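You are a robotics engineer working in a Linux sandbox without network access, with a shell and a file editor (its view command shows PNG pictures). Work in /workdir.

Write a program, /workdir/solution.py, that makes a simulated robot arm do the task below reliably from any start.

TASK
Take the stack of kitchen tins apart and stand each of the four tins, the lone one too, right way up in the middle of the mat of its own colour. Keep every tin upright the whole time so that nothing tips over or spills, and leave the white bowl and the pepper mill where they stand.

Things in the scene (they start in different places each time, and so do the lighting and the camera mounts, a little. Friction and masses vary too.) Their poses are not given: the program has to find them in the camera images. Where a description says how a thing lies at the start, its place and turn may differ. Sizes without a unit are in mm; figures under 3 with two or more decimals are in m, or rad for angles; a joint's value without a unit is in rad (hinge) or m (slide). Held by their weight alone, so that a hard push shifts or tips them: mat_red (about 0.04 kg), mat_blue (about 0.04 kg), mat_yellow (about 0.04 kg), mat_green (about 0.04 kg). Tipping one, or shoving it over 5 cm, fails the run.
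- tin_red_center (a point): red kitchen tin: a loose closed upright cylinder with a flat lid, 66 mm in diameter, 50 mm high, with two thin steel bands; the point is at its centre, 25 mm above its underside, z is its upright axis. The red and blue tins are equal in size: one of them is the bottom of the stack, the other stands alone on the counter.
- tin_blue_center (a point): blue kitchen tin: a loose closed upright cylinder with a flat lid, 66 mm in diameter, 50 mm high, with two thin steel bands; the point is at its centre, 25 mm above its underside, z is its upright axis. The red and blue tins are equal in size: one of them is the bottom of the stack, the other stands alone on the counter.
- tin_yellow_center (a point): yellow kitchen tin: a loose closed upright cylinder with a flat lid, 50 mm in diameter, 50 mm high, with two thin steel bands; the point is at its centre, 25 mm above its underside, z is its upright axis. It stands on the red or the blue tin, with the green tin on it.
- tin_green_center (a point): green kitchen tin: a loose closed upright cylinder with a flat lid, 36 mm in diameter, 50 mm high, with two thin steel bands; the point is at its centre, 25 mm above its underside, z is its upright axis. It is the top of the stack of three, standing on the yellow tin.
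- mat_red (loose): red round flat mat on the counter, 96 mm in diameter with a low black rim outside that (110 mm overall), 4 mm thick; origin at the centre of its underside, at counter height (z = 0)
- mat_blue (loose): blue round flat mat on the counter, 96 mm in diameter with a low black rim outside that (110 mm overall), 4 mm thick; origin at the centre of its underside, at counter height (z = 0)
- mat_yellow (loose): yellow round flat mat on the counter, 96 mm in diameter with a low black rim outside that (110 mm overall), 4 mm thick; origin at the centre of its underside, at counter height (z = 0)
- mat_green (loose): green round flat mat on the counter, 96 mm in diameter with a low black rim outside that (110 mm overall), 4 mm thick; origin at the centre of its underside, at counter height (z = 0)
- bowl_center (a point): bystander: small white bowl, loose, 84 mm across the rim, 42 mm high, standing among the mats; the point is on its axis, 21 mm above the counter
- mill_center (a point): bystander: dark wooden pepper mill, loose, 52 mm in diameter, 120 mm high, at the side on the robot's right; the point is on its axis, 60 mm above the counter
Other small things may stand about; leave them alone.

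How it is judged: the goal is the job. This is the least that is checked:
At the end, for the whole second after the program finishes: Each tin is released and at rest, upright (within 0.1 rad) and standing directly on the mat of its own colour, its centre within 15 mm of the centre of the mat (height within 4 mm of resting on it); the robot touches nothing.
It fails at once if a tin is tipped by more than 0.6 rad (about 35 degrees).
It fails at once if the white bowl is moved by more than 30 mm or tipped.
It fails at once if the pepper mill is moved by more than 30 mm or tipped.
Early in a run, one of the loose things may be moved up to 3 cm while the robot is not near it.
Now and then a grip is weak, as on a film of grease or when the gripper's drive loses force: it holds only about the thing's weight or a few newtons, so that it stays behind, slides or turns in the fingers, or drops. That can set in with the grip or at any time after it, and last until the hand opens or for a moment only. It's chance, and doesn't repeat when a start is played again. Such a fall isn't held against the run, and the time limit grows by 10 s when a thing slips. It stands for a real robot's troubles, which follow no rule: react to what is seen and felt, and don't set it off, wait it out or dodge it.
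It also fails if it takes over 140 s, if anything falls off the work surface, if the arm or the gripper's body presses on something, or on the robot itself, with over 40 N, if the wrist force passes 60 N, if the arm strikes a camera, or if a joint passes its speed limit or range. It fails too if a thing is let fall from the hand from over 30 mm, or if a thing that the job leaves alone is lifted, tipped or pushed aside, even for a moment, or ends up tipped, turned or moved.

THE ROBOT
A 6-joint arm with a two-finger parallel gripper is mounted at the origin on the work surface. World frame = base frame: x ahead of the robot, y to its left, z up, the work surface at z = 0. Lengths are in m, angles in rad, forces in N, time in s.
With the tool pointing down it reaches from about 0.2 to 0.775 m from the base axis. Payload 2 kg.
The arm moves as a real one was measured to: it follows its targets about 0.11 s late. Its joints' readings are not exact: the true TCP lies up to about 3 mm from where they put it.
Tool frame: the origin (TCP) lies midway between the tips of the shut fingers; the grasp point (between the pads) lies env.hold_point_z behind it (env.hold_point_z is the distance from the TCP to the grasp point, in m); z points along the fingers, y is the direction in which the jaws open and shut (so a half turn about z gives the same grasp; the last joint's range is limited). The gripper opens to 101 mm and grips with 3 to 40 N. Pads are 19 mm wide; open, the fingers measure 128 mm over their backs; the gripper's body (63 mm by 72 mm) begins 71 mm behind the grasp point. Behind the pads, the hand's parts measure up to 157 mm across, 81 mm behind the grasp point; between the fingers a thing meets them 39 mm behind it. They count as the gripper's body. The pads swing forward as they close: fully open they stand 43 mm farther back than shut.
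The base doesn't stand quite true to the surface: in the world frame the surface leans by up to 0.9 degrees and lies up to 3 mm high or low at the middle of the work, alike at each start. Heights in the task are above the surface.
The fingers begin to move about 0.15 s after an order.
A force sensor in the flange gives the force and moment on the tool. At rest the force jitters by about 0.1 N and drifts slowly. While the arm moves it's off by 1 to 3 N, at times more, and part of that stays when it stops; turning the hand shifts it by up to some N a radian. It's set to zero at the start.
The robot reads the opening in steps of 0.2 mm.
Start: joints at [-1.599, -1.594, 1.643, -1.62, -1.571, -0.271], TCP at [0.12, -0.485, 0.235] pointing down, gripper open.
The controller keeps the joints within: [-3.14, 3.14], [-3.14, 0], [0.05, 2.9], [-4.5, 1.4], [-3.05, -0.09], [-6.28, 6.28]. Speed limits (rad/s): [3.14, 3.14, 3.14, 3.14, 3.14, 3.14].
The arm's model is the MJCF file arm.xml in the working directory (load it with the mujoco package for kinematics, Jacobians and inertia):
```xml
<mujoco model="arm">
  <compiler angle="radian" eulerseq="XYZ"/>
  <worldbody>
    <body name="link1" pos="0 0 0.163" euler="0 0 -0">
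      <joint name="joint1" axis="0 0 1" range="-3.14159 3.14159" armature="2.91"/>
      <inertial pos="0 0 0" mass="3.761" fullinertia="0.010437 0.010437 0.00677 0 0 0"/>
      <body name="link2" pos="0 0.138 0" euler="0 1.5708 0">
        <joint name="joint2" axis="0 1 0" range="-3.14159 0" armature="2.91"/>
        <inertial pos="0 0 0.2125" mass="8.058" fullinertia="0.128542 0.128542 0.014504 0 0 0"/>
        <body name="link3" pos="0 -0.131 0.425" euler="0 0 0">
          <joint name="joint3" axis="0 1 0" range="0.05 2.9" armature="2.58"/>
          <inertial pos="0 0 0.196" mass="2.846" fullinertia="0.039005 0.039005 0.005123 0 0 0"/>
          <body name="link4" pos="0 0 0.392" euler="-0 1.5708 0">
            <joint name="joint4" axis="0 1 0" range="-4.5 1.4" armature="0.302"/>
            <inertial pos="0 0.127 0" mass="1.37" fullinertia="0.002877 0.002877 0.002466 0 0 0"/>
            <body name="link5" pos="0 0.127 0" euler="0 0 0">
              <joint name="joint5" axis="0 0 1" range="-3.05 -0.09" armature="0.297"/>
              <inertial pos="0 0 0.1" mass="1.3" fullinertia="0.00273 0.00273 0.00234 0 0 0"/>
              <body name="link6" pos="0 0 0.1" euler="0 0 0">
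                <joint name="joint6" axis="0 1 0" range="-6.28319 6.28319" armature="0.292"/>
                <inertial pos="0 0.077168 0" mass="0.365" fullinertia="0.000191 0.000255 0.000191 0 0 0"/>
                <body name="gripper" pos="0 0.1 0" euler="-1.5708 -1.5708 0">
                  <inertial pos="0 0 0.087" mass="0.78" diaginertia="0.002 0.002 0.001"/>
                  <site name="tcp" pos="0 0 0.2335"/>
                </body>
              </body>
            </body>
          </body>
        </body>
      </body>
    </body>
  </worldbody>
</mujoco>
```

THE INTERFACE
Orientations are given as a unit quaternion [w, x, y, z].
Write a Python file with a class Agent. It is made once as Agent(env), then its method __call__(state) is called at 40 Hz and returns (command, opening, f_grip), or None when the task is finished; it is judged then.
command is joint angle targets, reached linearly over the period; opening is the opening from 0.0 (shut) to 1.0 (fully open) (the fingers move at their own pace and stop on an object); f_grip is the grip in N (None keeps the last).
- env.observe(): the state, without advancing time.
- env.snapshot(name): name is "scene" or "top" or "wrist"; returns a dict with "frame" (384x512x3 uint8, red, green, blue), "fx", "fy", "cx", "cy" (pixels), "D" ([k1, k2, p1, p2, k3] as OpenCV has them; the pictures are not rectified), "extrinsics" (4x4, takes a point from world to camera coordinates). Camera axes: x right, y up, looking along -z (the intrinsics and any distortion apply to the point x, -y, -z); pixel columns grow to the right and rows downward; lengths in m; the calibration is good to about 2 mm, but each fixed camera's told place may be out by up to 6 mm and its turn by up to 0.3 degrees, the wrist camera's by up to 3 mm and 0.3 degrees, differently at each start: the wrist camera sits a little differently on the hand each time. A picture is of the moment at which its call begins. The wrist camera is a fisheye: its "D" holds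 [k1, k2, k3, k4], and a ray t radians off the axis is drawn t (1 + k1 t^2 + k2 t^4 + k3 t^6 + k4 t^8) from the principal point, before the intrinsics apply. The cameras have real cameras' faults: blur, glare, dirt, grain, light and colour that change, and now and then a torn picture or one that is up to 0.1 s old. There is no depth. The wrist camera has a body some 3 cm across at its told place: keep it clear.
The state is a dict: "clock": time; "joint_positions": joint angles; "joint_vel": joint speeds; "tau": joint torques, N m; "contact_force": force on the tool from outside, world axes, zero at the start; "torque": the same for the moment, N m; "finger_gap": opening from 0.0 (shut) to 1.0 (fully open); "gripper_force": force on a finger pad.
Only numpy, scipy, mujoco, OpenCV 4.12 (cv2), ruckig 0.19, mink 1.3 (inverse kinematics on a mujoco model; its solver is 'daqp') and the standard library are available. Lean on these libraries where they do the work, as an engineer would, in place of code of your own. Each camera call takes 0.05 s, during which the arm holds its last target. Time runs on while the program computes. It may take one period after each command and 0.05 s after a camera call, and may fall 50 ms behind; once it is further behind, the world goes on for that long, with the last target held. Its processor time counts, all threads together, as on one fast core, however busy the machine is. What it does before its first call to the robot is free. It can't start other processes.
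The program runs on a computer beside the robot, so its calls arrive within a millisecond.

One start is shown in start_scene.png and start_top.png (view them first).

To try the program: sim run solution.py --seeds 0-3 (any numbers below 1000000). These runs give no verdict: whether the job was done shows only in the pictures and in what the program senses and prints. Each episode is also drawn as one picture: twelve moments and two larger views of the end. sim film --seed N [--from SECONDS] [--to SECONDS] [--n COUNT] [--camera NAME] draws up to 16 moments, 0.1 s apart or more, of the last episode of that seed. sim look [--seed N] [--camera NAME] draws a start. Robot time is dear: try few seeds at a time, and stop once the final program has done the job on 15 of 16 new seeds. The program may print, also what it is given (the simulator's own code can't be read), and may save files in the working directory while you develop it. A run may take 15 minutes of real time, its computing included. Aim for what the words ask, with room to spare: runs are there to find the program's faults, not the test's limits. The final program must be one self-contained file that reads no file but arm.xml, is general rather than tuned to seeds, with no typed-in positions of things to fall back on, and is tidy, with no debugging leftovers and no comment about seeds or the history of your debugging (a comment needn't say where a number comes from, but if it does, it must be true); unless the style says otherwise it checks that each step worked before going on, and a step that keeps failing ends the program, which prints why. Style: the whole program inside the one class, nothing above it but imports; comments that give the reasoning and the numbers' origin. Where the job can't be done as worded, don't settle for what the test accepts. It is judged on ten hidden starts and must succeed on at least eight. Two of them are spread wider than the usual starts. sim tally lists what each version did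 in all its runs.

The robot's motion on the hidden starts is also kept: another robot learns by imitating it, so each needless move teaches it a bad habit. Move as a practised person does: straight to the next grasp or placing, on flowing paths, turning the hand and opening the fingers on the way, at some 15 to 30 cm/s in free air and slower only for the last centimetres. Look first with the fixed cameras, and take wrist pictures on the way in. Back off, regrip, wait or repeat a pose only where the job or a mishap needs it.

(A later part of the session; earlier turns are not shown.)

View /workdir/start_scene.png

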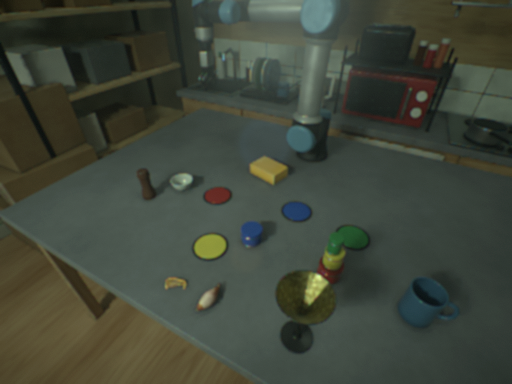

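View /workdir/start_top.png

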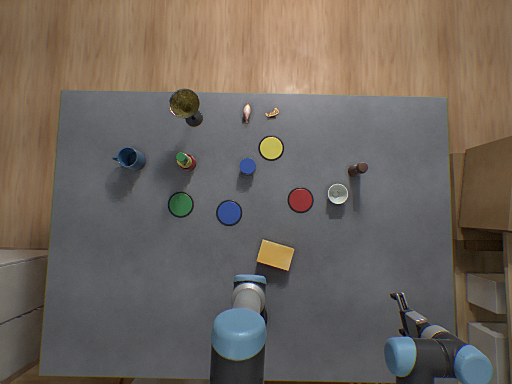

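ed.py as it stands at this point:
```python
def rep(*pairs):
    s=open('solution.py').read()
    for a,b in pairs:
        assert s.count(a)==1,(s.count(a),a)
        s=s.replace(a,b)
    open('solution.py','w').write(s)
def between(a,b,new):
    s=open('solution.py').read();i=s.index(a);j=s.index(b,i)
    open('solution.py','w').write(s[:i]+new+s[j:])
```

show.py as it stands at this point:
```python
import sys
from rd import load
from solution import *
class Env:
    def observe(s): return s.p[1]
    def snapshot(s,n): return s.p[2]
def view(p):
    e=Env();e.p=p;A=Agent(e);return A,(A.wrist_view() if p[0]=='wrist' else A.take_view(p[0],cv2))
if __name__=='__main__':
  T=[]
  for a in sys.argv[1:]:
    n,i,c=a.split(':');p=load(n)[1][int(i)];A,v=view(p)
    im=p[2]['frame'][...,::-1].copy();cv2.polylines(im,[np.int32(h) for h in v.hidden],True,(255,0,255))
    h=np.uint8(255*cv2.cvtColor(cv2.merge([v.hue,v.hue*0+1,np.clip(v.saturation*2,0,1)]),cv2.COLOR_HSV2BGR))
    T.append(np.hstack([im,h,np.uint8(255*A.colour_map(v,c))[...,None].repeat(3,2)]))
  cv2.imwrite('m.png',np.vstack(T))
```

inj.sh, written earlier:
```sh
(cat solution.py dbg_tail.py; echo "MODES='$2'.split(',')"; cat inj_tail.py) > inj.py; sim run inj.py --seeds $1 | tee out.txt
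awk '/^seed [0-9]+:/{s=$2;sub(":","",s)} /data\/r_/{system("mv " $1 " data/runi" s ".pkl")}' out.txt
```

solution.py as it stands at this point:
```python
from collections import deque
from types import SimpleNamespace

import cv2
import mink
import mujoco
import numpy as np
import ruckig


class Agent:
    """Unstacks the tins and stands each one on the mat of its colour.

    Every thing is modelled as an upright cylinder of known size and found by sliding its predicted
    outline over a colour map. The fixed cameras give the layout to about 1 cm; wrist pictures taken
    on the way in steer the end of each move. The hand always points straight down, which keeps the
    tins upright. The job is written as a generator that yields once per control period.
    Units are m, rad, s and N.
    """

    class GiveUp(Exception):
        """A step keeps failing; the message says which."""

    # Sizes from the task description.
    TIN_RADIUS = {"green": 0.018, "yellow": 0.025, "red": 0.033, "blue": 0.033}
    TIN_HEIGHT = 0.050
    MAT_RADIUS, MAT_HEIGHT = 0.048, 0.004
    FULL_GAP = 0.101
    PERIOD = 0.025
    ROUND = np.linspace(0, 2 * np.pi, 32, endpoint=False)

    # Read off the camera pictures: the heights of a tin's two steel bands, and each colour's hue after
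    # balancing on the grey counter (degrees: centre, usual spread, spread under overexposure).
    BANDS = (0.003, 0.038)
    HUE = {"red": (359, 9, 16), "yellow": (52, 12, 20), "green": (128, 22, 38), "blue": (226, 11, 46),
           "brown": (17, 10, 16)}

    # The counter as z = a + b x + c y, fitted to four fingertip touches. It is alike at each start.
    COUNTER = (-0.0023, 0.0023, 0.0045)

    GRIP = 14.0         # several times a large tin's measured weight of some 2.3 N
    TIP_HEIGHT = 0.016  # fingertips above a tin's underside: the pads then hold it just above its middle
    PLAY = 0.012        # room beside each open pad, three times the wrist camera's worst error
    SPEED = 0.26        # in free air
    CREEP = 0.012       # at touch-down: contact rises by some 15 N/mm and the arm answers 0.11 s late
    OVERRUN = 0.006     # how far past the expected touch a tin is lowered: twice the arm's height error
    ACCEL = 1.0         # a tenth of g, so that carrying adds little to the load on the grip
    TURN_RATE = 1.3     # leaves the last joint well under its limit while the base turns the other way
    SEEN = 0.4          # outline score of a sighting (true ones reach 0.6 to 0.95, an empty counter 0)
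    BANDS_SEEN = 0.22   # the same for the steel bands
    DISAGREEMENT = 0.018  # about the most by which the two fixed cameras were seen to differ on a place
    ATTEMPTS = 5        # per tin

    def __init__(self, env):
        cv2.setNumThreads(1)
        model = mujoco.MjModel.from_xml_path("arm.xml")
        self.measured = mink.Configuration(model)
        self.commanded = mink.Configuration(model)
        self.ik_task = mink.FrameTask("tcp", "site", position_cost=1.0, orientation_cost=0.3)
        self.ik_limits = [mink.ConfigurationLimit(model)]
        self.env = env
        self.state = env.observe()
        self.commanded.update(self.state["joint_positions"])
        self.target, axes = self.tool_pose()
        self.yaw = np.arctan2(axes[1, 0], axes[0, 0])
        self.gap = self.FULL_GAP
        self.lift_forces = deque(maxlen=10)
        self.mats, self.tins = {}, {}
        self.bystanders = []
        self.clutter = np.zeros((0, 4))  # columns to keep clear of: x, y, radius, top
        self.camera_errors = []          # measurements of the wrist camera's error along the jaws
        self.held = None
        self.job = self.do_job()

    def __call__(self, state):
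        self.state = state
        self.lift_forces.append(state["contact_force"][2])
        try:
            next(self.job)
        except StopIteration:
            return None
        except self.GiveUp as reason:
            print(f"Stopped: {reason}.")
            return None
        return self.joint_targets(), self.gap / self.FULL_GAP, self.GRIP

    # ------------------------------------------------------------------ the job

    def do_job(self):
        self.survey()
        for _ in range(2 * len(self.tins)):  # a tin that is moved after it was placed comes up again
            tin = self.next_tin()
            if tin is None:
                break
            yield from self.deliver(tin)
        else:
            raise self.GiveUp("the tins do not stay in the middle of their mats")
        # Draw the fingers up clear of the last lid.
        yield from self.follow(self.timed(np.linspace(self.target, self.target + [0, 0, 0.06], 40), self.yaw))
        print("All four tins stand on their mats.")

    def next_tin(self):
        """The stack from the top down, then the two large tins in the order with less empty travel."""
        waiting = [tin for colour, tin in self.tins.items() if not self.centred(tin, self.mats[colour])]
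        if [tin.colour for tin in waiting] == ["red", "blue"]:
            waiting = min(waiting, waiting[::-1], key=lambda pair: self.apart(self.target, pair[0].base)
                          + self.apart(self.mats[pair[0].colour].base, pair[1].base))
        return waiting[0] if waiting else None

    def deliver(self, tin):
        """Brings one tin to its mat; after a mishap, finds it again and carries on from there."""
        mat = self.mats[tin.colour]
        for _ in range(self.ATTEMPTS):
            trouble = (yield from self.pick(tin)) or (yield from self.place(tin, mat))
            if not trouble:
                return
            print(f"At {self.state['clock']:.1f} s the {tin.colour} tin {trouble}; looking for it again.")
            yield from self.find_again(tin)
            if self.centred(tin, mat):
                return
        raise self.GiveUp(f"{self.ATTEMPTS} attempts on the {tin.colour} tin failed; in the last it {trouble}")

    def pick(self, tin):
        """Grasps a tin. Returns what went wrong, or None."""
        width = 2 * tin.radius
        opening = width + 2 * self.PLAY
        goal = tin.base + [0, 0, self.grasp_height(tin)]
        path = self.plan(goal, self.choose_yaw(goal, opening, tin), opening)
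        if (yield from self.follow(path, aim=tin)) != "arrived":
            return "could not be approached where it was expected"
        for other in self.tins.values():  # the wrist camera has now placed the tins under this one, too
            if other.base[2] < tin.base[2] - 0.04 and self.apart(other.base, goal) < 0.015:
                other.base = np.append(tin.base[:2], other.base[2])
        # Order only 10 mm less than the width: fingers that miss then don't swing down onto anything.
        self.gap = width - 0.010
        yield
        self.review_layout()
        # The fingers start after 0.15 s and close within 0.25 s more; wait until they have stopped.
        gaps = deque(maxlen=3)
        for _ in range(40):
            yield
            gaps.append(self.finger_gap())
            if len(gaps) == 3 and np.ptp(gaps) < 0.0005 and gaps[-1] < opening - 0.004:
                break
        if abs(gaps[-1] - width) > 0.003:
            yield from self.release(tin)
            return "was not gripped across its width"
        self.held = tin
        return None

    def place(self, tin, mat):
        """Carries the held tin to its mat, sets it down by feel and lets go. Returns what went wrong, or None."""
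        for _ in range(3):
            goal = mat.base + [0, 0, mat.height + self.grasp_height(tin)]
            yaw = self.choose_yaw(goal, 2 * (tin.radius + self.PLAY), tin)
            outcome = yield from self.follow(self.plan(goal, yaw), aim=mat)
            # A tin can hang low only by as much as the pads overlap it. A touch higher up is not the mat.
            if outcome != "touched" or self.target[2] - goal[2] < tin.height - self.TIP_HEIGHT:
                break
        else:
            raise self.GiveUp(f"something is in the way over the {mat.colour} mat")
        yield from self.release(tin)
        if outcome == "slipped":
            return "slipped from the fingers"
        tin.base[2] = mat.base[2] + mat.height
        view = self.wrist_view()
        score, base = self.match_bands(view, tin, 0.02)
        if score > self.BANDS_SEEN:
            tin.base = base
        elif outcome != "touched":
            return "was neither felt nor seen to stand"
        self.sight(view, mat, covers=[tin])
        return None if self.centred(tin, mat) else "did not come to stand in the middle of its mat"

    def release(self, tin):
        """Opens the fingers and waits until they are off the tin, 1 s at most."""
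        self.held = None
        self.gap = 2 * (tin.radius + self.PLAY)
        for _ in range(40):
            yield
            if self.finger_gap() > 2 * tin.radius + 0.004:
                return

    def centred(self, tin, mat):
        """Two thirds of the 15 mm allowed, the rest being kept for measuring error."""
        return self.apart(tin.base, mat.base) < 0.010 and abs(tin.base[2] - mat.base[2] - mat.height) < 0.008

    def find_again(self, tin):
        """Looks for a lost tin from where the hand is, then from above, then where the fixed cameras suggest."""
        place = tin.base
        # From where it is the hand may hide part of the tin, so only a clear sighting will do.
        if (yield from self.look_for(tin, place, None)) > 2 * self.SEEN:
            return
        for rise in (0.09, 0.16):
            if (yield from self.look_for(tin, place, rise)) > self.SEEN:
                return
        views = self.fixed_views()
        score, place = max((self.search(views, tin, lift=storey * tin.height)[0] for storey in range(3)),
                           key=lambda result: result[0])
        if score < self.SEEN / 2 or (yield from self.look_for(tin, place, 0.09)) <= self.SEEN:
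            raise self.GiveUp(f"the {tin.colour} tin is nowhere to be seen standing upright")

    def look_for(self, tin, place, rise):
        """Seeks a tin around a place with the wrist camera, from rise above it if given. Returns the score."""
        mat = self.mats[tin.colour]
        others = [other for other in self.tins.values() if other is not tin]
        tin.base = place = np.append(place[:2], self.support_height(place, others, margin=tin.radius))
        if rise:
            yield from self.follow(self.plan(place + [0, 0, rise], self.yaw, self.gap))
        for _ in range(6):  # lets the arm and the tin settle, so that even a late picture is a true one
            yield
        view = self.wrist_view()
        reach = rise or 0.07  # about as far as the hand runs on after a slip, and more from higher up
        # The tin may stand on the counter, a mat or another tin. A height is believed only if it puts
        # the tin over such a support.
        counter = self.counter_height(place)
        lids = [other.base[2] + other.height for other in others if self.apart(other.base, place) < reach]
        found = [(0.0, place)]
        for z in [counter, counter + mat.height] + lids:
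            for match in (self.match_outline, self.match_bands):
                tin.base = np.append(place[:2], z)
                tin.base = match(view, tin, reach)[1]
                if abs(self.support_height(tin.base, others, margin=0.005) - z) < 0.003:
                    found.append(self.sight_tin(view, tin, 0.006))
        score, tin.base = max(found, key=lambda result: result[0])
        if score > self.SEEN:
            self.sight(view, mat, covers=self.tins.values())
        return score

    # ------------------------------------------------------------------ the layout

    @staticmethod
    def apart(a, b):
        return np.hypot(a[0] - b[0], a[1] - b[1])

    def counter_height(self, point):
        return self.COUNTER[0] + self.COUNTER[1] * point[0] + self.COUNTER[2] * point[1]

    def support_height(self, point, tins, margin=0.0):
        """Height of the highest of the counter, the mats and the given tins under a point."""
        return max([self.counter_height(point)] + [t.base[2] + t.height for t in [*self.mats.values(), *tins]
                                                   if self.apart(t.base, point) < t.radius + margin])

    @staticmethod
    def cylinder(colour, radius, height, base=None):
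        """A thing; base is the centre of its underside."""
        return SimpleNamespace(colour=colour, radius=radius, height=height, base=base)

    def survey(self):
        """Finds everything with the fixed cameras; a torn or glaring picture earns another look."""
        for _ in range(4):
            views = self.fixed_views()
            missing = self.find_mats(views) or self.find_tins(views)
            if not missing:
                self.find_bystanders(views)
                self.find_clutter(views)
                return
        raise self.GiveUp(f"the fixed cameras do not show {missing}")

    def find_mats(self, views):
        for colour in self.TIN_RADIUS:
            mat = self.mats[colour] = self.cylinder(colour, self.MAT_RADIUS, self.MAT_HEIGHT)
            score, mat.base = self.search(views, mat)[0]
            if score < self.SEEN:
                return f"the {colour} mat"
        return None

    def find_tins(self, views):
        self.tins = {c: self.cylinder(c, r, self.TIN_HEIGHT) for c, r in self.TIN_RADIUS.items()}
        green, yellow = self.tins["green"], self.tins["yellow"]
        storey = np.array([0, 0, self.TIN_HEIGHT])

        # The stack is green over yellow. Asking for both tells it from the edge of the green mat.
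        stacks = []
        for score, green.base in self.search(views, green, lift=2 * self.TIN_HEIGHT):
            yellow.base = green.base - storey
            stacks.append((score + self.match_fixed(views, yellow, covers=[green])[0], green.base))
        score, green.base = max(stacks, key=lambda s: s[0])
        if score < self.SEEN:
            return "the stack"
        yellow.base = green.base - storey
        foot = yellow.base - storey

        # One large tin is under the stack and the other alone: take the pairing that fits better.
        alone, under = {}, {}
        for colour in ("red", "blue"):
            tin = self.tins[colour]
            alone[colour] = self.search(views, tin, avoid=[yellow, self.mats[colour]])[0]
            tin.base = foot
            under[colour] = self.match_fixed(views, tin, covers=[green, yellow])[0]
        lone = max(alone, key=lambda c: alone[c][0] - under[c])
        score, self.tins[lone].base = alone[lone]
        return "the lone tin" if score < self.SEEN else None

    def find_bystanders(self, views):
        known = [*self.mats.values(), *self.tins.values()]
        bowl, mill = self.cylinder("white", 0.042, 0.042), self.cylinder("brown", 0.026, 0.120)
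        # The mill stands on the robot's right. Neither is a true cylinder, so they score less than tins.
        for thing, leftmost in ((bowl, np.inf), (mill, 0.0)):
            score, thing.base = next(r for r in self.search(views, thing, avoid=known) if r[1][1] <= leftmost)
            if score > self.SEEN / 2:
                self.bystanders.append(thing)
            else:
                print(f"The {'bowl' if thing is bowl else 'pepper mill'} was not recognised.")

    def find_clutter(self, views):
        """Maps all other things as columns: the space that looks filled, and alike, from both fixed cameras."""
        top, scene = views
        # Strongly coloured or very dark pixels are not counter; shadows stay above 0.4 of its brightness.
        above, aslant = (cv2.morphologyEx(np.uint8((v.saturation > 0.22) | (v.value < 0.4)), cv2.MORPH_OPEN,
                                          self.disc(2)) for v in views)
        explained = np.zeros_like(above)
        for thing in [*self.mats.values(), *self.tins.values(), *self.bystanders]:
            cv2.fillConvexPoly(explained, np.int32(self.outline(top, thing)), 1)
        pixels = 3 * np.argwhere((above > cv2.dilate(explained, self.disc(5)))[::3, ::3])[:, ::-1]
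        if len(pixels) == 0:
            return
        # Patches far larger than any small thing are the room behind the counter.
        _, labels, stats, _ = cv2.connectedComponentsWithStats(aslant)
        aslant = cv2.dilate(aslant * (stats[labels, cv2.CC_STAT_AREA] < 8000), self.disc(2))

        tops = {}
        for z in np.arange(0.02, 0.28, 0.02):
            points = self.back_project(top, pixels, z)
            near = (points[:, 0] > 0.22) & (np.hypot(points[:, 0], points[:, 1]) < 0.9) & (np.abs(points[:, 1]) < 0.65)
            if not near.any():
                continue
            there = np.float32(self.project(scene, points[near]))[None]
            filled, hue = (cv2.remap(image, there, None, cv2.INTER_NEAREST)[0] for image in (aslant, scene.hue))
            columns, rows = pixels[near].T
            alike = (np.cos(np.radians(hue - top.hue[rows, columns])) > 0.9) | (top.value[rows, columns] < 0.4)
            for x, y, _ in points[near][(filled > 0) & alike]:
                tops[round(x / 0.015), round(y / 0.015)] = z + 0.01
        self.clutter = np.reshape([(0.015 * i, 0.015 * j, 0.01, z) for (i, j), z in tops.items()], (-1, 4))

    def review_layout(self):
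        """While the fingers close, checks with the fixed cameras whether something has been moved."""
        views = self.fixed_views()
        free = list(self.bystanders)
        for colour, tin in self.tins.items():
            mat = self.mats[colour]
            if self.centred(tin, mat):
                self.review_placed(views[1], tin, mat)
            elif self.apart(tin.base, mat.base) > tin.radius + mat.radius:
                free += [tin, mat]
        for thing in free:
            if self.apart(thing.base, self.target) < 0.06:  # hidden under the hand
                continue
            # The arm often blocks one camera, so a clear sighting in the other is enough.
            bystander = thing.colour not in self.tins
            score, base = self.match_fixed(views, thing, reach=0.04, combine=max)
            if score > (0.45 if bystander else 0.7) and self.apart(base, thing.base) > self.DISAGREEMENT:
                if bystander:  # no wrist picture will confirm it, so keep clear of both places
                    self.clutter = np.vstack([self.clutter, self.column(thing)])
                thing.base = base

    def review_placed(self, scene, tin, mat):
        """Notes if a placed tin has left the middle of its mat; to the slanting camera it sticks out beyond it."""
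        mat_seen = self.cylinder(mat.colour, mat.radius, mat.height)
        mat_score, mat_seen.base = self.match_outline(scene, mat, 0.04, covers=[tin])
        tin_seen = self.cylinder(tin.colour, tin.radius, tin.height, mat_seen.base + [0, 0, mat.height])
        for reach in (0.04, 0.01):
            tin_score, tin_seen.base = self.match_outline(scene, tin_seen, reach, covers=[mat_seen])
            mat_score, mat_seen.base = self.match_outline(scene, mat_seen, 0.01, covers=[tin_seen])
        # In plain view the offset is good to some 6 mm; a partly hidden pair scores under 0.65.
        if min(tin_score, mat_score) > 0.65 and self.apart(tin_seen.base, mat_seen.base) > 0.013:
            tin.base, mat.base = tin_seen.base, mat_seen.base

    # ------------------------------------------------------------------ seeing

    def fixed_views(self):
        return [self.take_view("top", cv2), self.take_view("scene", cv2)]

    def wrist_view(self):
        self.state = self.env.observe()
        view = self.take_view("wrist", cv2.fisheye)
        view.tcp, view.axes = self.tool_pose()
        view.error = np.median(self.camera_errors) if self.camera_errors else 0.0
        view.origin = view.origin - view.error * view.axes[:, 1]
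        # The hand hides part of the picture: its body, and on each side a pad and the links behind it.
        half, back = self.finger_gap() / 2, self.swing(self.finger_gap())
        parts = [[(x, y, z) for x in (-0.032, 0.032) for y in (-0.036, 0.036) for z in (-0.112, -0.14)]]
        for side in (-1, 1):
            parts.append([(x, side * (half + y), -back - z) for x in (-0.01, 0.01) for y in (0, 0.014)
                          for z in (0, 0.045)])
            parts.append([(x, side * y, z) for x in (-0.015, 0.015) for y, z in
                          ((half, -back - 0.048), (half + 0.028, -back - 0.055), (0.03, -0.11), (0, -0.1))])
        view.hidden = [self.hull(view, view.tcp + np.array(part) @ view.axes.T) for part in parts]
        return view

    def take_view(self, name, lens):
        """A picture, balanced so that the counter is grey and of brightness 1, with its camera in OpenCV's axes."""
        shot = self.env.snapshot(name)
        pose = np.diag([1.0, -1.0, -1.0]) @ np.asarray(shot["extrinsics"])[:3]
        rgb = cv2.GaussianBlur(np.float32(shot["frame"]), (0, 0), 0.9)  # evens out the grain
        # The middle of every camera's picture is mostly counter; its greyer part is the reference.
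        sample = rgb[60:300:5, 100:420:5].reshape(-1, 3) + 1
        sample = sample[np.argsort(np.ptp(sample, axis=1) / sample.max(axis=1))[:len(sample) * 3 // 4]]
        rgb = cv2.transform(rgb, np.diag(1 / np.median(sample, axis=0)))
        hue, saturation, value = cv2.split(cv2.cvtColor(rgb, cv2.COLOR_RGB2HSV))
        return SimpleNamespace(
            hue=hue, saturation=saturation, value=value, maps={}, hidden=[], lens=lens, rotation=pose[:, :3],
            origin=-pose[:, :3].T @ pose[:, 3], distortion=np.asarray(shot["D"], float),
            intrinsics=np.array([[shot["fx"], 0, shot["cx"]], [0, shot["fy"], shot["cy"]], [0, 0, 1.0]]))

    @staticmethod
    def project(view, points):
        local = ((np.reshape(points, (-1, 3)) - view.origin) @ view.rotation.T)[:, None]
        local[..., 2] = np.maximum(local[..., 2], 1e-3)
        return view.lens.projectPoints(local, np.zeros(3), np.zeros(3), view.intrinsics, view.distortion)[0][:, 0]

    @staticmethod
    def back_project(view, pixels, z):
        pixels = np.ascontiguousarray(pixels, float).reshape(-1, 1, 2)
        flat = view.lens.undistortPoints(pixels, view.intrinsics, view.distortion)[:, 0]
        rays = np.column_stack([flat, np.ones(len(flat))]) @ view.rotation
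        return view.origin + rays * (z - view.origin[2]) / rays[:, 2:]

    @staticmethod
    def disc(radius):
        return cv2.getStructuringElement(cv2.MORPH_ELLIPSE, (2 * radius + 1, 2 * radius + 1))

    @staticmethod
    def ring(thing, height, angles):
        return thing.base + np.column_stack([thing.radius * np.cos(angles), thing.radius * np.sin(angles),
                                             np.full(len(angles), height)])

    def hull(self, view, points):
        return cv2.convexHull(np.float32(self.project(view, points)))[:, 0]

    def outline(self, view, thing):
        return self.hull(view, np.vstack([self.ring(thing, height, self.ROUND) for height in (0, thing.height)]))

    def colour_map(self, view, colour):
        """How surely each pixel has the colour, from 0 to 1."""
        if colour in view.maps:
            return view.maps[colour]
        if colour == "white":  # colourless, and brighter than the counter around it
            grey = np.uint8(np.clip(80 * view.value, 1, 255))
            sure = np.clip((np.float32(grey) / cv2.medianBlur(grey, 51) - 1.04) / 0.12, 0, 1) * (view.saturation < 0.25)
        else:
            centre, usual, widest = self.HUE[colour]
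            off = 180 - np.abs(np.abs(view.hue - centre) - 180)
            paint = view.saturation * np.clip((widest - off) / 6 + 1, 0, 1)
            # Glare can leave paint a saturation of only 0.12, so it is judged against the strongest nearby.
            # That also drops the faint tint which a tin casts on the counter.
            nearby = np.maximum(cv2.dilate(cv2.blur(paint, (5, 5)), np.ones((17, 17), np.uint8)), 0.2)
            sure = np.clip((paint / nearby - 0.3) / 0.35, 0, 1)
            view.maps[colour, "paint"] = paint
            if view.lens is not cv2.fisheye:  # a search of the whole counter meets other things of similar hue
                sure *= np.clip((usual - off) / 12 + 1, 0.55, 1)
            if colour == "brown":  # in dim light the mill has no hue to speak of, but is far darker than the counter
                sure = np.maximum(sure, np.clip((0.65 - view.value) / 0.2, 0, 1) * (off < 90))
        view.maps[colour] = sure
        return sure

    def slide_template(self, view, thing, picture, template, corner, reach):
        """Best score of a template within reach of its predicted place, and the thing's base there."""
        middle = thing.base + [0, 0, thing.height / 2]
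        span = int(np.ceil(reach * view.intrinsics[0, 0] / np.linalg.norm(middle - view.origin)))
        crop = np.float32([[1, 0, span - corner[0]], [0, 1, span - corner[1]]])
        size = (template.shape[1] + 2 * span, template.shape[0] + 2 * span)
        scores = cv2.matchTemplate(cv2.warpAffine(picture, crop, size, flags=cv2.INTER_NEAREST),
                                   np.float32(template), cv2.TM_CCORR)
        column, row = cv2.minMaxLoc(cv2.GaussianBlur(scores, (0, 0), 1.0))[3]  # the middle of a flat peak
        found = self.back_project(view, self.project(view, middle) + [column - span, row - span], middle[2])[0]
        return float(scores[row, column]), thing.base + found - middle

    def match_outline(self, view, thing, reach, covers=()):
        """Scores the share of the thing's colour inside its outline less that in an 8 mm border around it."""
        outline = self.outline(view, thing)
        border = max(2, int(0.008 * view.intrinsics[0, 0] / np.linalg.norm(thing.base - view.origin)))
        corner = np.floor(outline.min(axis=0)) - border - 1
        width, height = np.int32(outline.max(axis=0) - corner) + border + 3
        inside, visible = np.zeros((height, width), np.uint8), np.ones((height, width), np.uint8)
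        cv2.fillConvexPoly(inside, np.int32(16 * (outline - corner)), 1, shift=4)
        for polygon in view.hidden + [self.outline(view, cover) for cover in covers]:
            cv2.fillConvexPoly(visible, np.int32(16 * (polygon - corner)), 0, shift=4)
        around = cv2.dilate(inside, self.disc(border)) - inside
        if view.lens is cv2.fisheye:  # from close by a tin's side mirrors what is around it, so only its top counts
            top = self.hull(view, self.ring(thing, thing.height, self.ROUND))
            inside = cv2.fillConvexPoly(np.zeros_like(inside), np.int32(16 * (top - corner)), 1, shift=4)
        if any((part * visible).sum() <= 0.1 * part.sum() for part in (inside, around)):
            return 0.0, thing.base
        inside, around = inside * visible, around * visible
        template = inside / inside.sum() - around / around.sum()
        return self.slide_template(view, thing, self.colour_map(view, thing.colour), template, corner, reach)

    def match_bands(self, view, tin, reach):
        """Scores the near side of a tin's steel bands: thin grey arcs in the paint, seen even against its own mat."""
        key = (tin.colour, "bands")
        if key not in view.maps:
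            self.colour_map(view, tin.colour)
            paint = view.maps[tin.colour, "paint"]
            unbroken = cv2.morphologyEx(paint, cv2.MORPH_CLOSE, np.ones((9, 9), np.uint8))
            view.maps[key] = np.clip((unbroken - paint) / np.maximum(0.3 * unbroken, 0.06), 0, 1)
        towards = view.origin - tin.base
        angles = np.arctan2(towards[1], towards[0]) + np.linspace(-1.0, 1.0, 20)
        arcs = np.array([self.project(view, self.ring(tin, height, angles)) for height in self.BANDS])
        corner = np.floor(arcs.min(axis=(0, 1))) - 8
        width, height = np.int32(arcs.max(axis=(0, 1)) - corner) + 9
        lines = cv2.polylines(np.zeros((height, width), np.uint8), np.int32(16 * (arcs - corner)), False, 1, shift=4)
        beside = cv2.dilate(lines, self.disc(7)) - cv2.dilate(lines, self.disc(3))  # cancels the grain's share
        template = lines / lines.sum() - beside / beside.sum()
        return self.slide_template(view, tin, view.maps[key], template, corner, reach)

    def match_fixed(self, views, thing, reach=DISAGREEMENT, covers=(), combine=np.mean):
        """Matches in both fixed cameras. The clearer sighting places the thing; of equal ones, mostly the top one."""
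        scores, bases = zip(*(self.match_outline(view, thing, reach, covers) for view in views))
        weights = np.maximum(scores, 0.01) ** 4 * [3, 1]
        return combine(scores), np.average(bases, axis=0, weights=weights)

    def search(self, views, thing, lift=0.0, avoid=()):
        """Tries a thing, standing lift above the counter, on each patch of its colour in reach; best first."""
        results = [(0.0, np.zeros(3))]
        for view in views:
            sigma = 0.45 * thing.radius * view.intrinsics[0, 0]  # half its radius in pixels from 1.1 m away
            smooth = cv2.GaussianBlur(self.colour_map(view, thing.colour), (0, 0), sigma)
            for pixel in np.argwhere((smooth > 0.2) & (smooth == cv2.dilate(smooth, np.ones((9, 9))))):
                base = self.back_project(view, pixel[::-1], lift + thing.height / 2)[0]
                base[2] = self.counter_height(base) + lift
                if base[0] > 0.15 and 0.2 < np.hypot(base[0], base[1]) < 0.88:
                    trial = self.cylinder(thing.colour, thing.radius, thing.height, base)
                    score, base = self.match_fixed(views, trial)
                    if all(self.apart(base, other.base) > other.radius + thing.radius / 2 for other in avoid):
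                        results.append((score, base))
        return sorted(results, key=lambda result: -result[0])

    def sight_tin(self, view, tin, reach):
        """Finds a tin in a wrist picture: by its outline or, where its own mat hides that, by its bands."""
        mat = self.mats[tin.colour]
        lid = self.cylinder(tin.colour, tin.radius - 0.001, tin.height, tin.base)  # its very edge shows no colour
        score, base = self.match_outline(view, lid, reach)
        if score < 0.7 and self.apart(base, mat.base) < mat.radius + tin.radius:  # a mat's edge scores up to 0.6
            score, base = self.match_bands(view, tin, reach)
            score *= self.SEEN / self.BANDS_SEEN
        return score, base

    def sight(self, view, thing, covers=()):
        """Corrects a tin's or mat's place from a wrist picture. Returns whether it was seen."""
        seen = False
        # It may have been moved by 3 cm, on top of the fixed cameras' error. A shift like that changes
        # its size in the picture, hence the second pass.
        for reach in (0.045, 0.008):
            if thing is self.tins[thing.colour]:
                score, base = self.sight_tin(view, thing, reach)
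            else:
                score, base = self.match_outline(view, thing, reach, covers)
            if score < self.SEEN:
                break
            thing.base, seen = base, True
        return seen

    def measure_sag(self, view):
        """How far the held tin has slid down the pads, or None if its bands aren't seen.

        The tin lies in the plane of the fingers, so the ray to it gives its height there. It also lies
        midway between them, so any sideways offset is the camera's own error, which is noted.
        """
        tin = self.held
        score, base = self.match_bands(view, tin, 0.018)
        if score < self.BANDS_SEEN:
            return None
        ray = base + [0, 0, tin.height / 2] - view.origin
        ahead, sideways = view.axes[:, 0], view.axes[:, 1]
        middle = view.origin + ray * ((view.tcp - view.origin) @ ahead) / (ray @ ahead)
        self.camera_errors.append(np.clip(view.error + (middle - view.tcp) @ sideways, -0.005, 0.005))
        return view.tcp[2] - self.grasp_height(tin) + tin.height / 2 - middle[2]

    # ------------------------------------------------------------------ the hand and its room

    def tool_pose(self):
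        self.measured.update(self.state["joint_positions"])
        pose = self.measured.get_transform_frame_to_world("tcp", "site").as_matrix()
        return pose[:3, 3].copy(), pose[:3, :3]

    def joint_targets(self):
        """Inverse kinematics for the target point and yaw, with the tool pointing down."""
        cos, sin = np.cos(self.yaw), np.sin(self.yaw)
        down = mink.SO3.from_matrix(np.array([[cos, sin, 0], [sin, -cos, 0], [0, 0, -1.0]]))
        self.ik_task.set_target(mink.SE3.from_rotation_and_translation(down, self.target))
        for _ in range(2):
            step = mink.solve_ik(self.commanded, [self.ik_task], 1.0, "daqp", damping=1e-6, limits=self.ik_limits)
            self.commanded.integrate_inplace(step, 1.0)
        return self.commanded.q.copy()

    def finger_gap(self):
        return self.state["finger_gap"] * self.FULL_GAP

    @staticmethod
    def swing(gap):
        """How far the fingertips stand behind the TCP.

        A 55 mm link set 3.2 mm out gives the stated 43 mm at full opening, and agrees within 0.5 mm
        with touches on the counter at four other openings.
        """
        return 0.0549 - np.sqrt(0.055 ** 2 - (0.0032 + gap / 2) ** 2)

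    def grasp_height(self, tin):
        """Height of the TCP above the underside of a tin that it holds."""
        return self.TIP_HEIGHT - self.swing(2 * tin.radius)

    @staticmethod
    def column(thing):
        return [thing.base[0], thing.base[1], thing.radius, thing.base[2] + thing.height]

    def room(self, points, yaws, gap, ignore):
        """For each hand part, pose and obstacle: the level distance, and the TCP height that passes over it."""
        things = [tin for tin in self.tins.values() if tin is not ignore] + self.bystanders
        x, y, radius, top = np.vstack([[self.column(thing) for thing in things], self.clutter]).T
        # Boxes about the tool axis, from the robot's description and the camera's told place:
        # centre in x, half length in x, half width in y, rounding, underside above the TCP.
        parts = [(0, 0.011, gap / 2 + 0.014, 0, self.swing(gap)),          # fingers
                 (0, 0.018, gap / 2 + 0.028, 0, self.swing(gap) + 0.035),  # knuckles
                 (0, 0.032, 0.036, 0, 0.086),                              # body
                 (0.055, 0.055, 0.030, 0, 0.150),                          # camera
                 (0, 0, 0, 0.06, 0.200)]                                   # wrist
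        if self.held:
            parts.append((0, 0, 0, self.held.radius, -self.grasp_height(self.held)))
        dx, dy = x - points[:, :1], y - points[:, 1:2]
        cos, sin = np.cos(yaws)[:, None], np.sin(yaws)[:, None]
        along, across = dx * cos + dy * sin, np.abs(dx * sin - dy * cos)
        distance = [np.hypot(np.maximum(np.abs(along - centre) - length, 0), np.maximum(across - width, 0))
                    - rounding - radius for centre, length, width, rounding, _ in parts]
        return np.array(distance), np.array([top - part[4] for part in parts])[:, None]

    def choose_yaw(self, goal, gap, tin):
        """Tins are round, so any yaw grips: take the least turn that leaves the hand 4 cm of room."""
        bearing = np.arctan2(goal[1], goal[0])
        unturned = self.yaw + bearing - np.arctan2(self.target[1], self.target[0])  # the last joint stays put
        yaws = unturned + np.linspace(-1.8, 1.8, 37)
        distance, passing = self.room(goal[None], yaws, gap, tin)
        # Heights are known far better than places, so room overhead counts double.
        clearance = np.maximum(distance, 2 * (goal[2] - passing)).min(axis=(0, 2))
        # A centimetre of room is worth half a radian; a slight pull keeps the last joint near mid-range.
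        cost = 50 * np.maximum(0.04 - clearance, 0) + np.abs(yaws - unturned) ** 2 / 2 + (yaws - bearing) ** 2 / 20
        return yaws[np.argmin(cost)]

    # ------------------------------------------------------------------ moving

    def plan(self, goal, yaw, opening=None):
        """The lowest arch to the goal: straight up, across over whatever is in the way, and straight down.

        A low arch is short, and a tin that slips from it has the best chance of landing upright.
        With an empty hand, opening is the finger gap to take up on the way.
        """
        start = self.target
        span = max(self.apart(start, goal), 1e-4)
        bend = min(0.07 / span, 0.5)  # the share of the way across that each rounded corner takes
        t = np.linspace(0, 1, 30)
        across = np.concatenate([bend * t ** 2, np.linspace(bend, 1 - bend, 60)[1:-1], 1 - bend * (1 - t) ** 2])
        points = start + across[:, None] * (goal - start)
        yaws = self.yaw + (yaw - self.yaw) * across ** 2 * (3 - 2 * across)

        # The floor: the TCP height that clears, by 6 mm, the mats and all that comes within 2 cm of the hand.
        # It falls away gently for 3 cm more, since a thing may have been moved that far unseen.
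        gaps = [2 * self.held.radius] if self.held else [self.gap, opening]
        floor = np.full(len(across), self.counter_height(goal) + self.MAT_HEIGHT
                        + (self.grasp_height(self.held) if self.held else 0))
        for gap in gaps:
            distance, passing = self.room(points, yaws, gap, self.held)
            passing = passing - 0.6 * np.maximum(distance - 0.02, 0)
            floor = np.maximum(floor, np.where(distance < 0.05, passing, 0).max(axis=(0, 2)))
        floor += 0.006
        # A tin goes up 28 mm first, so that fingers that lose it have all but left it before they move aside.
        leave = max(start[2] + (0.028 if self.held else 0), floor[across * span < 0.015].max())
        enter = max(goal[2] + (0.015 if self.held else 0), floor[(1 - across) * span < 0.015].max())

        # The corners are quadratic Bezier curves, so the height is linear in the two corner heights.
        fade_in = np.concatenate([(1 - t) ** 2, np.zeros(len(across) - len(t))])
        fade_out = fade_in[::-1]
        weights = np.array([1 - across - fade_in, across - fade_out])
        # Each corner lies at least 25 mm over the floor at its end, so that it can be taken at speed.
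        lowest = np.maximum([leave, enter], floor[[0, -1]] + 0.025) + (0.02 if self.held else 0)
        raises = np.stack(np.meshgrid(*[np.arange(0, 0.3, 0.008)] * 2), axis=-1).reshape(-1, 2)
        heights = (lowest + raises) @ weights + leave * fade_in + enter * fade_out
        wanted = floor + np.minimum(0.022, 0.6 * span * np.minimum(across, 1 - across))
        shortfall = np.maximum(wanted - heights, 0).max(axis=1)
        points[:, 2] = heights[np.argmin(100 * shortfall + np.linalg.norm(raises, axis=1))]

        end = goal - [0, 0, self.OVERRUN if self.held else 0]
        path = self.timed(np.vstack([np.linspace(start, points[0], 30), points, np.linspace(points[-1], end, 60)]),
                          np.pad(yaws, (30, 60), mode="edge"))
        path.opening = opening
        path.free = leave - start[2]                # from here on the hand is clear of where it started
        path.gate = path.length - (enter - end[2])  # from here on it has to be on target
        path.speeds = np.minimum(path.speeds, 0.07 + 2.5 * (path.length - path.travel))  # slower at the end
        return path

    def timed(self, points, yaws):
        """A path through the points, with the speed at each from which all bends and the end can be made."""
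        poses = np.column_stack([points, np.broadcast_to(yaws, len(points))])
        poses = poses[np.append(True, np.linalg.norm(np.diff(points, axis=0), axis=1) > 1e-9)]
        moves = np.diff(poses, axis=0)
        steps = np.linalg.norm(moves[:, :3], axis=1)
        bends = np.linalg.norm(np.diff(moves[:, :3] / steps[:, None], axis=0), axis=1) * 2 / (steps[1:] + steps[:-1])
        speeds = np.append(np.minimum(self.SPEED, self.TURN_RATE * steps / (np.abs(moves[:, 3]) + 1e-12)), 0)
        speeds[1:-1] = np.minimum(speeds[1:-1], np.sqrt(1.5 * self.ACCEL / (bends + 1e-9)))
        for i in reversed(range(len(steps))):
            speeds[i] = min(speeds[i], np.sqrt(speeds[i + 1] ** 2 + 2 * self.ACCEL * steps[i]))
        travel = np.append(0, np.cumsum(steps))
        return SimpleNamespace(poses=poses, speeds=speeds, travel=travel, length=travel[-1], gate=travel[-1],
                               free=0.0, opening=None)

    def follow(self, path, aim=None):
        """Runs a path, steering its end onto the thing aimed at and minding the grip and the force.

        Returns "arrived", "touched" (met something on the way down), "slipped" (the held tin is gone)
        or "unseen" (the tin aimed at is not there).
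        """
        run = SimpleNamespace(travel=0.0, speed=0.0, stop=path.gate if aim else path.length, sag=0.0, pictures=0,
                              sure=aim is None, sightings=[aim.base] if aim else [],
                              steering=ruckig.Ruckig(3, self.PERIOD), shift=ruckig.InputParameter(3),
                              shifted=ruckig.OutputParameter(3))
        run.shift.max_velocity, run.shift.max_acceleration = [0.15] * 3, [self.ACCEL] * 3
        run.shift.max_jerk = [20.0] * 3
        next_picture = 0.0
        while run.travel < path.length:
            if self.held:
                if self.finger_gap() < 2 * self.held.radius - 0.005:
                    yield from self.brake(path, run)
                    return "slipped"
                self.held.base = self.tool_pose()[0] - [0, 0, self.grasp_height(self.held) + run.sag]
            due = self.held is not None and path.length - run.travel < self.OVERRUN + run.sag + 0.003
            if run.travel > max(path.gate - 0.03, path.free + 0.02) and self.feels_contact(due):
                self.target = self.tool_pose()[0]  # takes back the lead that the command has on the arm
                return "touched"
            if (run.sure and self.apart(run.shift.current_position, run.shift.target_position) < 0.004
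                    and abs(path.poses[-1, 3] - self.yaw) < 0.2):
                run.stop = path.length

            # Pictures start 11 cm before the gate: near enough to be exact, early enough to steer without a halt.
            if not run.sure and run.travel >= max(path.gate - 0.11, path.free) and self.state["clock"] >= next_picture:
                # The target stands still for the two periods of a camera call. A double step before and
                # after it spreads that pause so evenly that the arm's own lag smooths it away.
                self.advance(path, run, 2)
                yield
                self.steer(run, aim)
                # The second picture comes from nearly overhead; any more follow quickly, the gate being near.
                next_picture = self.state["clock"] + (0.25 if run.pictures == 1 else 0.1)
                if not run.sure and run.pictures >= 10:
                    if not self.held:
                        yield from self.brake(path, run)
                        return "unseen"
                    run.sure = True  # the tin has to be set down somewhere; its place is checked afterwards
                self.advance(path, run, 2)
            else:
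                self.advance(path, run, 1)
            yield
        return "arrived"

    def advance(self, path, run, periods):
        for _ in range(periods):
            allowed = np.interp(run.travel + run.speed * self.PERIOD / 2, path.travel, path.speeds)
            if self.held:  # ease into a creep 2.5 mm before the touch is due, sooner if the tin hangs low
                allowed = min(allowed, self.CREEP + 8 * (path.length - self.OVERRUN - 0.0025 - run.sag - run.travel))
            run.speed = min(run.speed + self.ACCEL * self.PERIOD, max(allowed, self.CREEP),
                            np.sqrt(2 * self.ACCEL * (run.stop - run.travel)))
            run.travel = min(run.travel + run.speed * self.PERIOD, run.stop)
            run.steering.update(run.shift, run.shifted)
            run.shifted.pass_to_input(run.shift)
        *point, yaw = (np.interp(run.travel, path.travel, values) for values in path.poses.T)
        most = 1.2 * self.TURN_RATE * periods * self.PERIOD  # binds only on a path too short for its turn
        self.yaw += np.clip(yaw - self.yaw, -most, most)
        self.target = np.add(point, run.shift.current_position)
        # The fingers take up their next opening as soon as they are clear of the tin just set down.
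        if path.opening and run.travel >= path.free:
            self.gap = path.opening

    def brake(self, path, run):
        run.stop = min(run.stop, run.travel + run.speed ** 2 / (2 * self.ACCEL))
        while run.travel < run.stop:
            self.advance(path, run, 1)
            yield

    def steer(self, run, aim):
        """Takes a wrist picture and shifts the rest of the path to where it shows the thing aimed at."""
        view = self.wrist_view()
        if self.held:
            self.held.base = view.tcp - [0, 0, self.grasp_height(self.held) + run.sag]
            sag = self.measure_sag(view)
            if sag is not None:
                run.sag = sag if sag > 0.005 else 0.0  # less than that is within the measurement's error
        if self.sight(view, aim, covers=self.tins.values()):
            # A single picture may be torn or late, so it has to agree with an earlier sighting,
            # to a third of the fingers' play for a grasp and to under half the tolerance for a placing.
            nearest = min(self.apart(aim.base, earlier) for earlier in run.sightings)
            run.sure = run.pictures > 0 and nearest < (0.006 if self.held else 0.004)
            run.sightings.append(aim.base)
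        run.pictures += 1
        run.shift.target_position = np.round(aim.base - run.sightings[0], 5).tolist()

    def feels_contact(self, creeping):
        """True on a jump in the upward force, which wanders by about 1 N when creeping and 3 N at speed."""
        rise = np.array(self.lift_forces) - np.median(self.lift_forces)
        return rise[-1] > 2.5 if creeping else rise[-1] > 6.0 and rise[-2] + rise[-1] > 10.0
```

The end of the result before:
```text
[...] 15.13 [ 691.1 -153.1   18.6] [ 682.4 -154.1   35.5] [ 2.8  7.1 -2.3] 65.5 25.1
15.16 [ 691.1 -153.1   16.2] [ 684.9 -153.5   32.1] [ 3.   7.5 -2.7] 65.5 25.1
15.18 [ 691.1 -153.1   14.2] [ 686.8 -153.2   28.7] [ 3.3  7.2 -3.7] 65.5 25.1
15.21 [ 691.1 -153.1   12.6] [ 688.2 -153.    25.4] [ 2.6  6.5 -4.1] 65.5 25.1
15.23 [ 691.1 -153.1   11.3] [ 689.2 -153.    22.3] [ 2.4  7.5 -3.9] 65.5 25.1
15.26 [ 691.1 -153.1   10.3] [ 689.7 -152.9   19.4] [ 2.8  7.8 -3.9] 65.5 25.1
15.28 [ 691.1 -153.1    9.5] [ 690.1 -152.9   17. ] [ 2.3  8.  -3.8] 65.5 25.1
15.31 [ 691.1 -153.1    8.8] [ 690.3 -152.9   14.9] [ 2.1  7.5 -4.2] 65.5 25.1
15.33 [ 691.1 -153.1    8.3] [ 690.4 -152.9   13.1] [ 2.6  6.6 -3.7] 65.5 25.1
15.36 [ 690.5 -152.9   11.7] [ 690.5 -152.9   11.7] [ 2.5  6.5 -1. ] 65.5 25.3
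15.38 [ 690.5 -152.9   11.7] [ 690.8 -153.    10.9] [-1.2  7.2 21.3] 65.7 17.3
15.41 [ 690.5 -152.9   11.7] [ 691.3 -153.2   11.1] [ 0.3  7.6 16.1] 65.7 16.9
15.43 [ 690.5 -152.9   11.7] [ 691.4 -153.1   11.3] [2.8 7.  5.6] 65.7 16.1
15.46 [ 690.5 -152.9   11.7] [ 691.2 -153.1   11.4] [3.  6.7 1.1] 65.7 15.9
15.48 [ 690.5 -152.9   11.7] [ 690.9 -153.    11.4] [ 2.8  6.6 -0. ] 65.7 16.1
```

```bash
cd /workdir; python - <<'E'
from ed import *
rep(('''            # A tin can hang low only by as much as the pads overlap it. A touch higher up is not the mat.
            if outcome != "touched" or self.target[2] - goal[2] < tin.height - self.TIP_HEIGHT:
                break
        else:
            raise self.GiveUp(f"something is in the way over the {mat.colour} mat")
''','''            # Never open in mid-air: the grip may have faltered for an instant only, and a touch higher up
            # than the tin can hang, which is by as much as the pads overlap it, is not the mat.
            caught = outcome == "slipped" and not self.grip_lost()
            blocked = outcome == "touched" and self.target[2] - goal[2] > self.OVERLAP + 0.004
            if not (caught or blocked):
                break
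        else:
            raise self.GiveUp(f"the {tin.colour} tin could not be lowered onto its mat")
'''),
('''    PLAY = 0.012 ''','''    OVERLAP = TIN_HEIGHT - TIP_HEIGHT
    PLAY = 0.012 '''),
('''        self.held = tin
''','''        self.held, self.held_gap = tin, gaps[-1]
'''),
('''        self.held = None
        self.job''','''        self.held = None                 # the tin in the hand
        self.held_gap = 0.0              # the finger gap at which it was gripped
        self.job'''),
('''                if self.finger_gap() < 2 * self.held.radius - 0.005:
                    yield from self.brake(path, run)
                    return "slipped"
''','''                if self.grip_lost():
                    yield from self.brake(path, run)
                    return "slipped"
                # The pads were seen to sink in by over 0.5 mm once they hold only a tin's top centimetre.
                if self.finger_gap() < self.held_gap - 0.0005:
                    run.sag = max(run.sag, self.OVERLAP - 0.005)
'''),
('''    @staticmethod
    def swing''','''    def grip_lost(self):
        """The pads' force vanishes the moment a tin leaves them, and a period later they have closed by 3 mm."""
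        return self.state["gripper_force"] < 0.1 or self.finger_gap() < self.held_gap - 0.003

    @staticmethod
    def swing'''),
('''        run.stop = min(run.stop, run.travel + run.speed ** 2 / (2 * self.ACCEL))
        while run.travel < run.stop:
            self.advance(path, run, 1)
            yield
''','''        """Comes to rest along the path, but ends any descent at once: a fallen tin may be right under the fingers."""
        height = self.tool_pose()[0][2]
        # The command leads the sinking arm. Putting it as far above the arm instead stops it soonest.
        lowest = height + max(height - self.target[2], 0)
        run.stop = min(run.stop, run.travel + run.speed ** 2 / (2 * self.ACCEL))
        for _ in range(round(self.SPEED / self.ACCEL / self.PERIOD)):
            self.advance(path, run, 1)
            self.target[2] = max(self.target[2], lowest)
            yield
'''),
('''                self.target = self.tool_pose()[0]  # takes back the lead that the command has on the arm
''','''                # Take back the lead that the command has on the arm; an empty hand also draws back a little.
                self.target = self.tool_pose()[0] + [0, 0, 0 if self.held else 0.01]
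'''),
('''        weights = np.array([1 - across - fade_in, across - fade_out])
''','''        # On a long carry a tin from the stack comes down within the first 22 cm rather than all along the way.
        blend = self.ease(across * span / 0.22) if self.held and span > 0.3 and leave > enter + 0.04 else across
        weights = np.array([1 - blend - fade_in, blend - fade_out])
'''),
('(yaw - self.yaw) * across ** 2 * (3 - 2 * across)','(yaw - self.yaw) * self.ease(across)'),
('''    def plan(self''','''    @staticmethod
    def ease(share):
        share = np.clip(share, 0, 1)
        return share ** 2 * (3 - 2 * share)

    def plan(self'''),
('''        path.speeds = np.minimum(path.speeds, 0.07 + 2.5 * (path.length - path.travel))''','''        path.speeds = np.minimum(path.speeds, 0.06 + 2.0 * (path.length - path.travel))'''),
('''        # From where it is the hand may hide part of the tin, so only a clear sighting will do.
        if (yield from self.look_for(tin, place, None)) > 2 * self.SEEN:
            return
        for rise in (0.09, 0.16):
''','''        # From where it is the hand may hide part of the tin, so only a clear sighting will do.
        if (yield from self.look_for(tin, place, None)) > 1.5 * self.SEEN:
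            return
        for rise in (0.08, 0.16):
'''),('place, 0.09)) <=','place, 0.08)) <='),
('found.append(self.sight_tin(view, tin, 0.006))','found.append(self.sight_tin(view, tin, 0.006, doubt=True))'))
between('    def sight_tin','    def sight(self','''    def sight_tin(self, view, tin, reach, doubt=False):
        """Finds a tin in a wrist picture by its lid.

        The edge of its own mat, or the tin lying on its side, can pass for a lid with a score of up to 0.8.
        Near that mat, or when in doubt whether the tin stands, the bands decide instead.
        """
        mat = self.mats[tin.colour]
        lid = self.cylinder(tin.colour, tin.radius - 0.001, tin.height, tin.base)  # its very edge shows no colour
        score, base = self.match_outline(view, lid, reach)
        if score < 0.85 and (doubt or self.apart(base, mat.base) < mat.radius + tin.radius):
            score, base = self.match_bands(view, tin, reach)
            score *= self.SEEN / self.BANDS_SEEN
        return score, base

''')
E
bash inj.sh 6 mid,late,mid,slide;  bash inj.sh 8 late,stay,late,mid; python show.py 1:21:red 5:28:blue
```

View /workdir/m.png

```text
seed 6: ran (9.06 s, 0.31 s of it while the program computed)
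  peaks (forces smoothed over 0.04 s; joint_speed as a share of its limit): {'wrist_N': 4.75, 'joint_speed': 0.2}
  printed:
    data/r_6384563462.pkl
    inject mid green 3.45
    At 4.2 s the green tin slipped from the fingers; looking for it again.
    Stopped: the green tin is nowhere to be seen standing upright.
seed 6 drawn, picture: /workdir/pics/film_24_6.png
1 run
seed 8: ran (10.45 s, 0.25 s of it while the program computed)
  peaks (forces smoothed over 0.04 s; joint_speed as a share of its limit): {'wrist_N': 5.18, 'joint_speed': 0.42}
  printed:
    data/r_6399734760.pkl
    inject late green 5.42
    At 6.2 s the green tin slipped from the fingers; looking for it again.
    Stopped: the green tin is nowhere to be seen standing upright.
seed 8 drawn, picture: /workdir/pics/film_25_8.png
1 run
```

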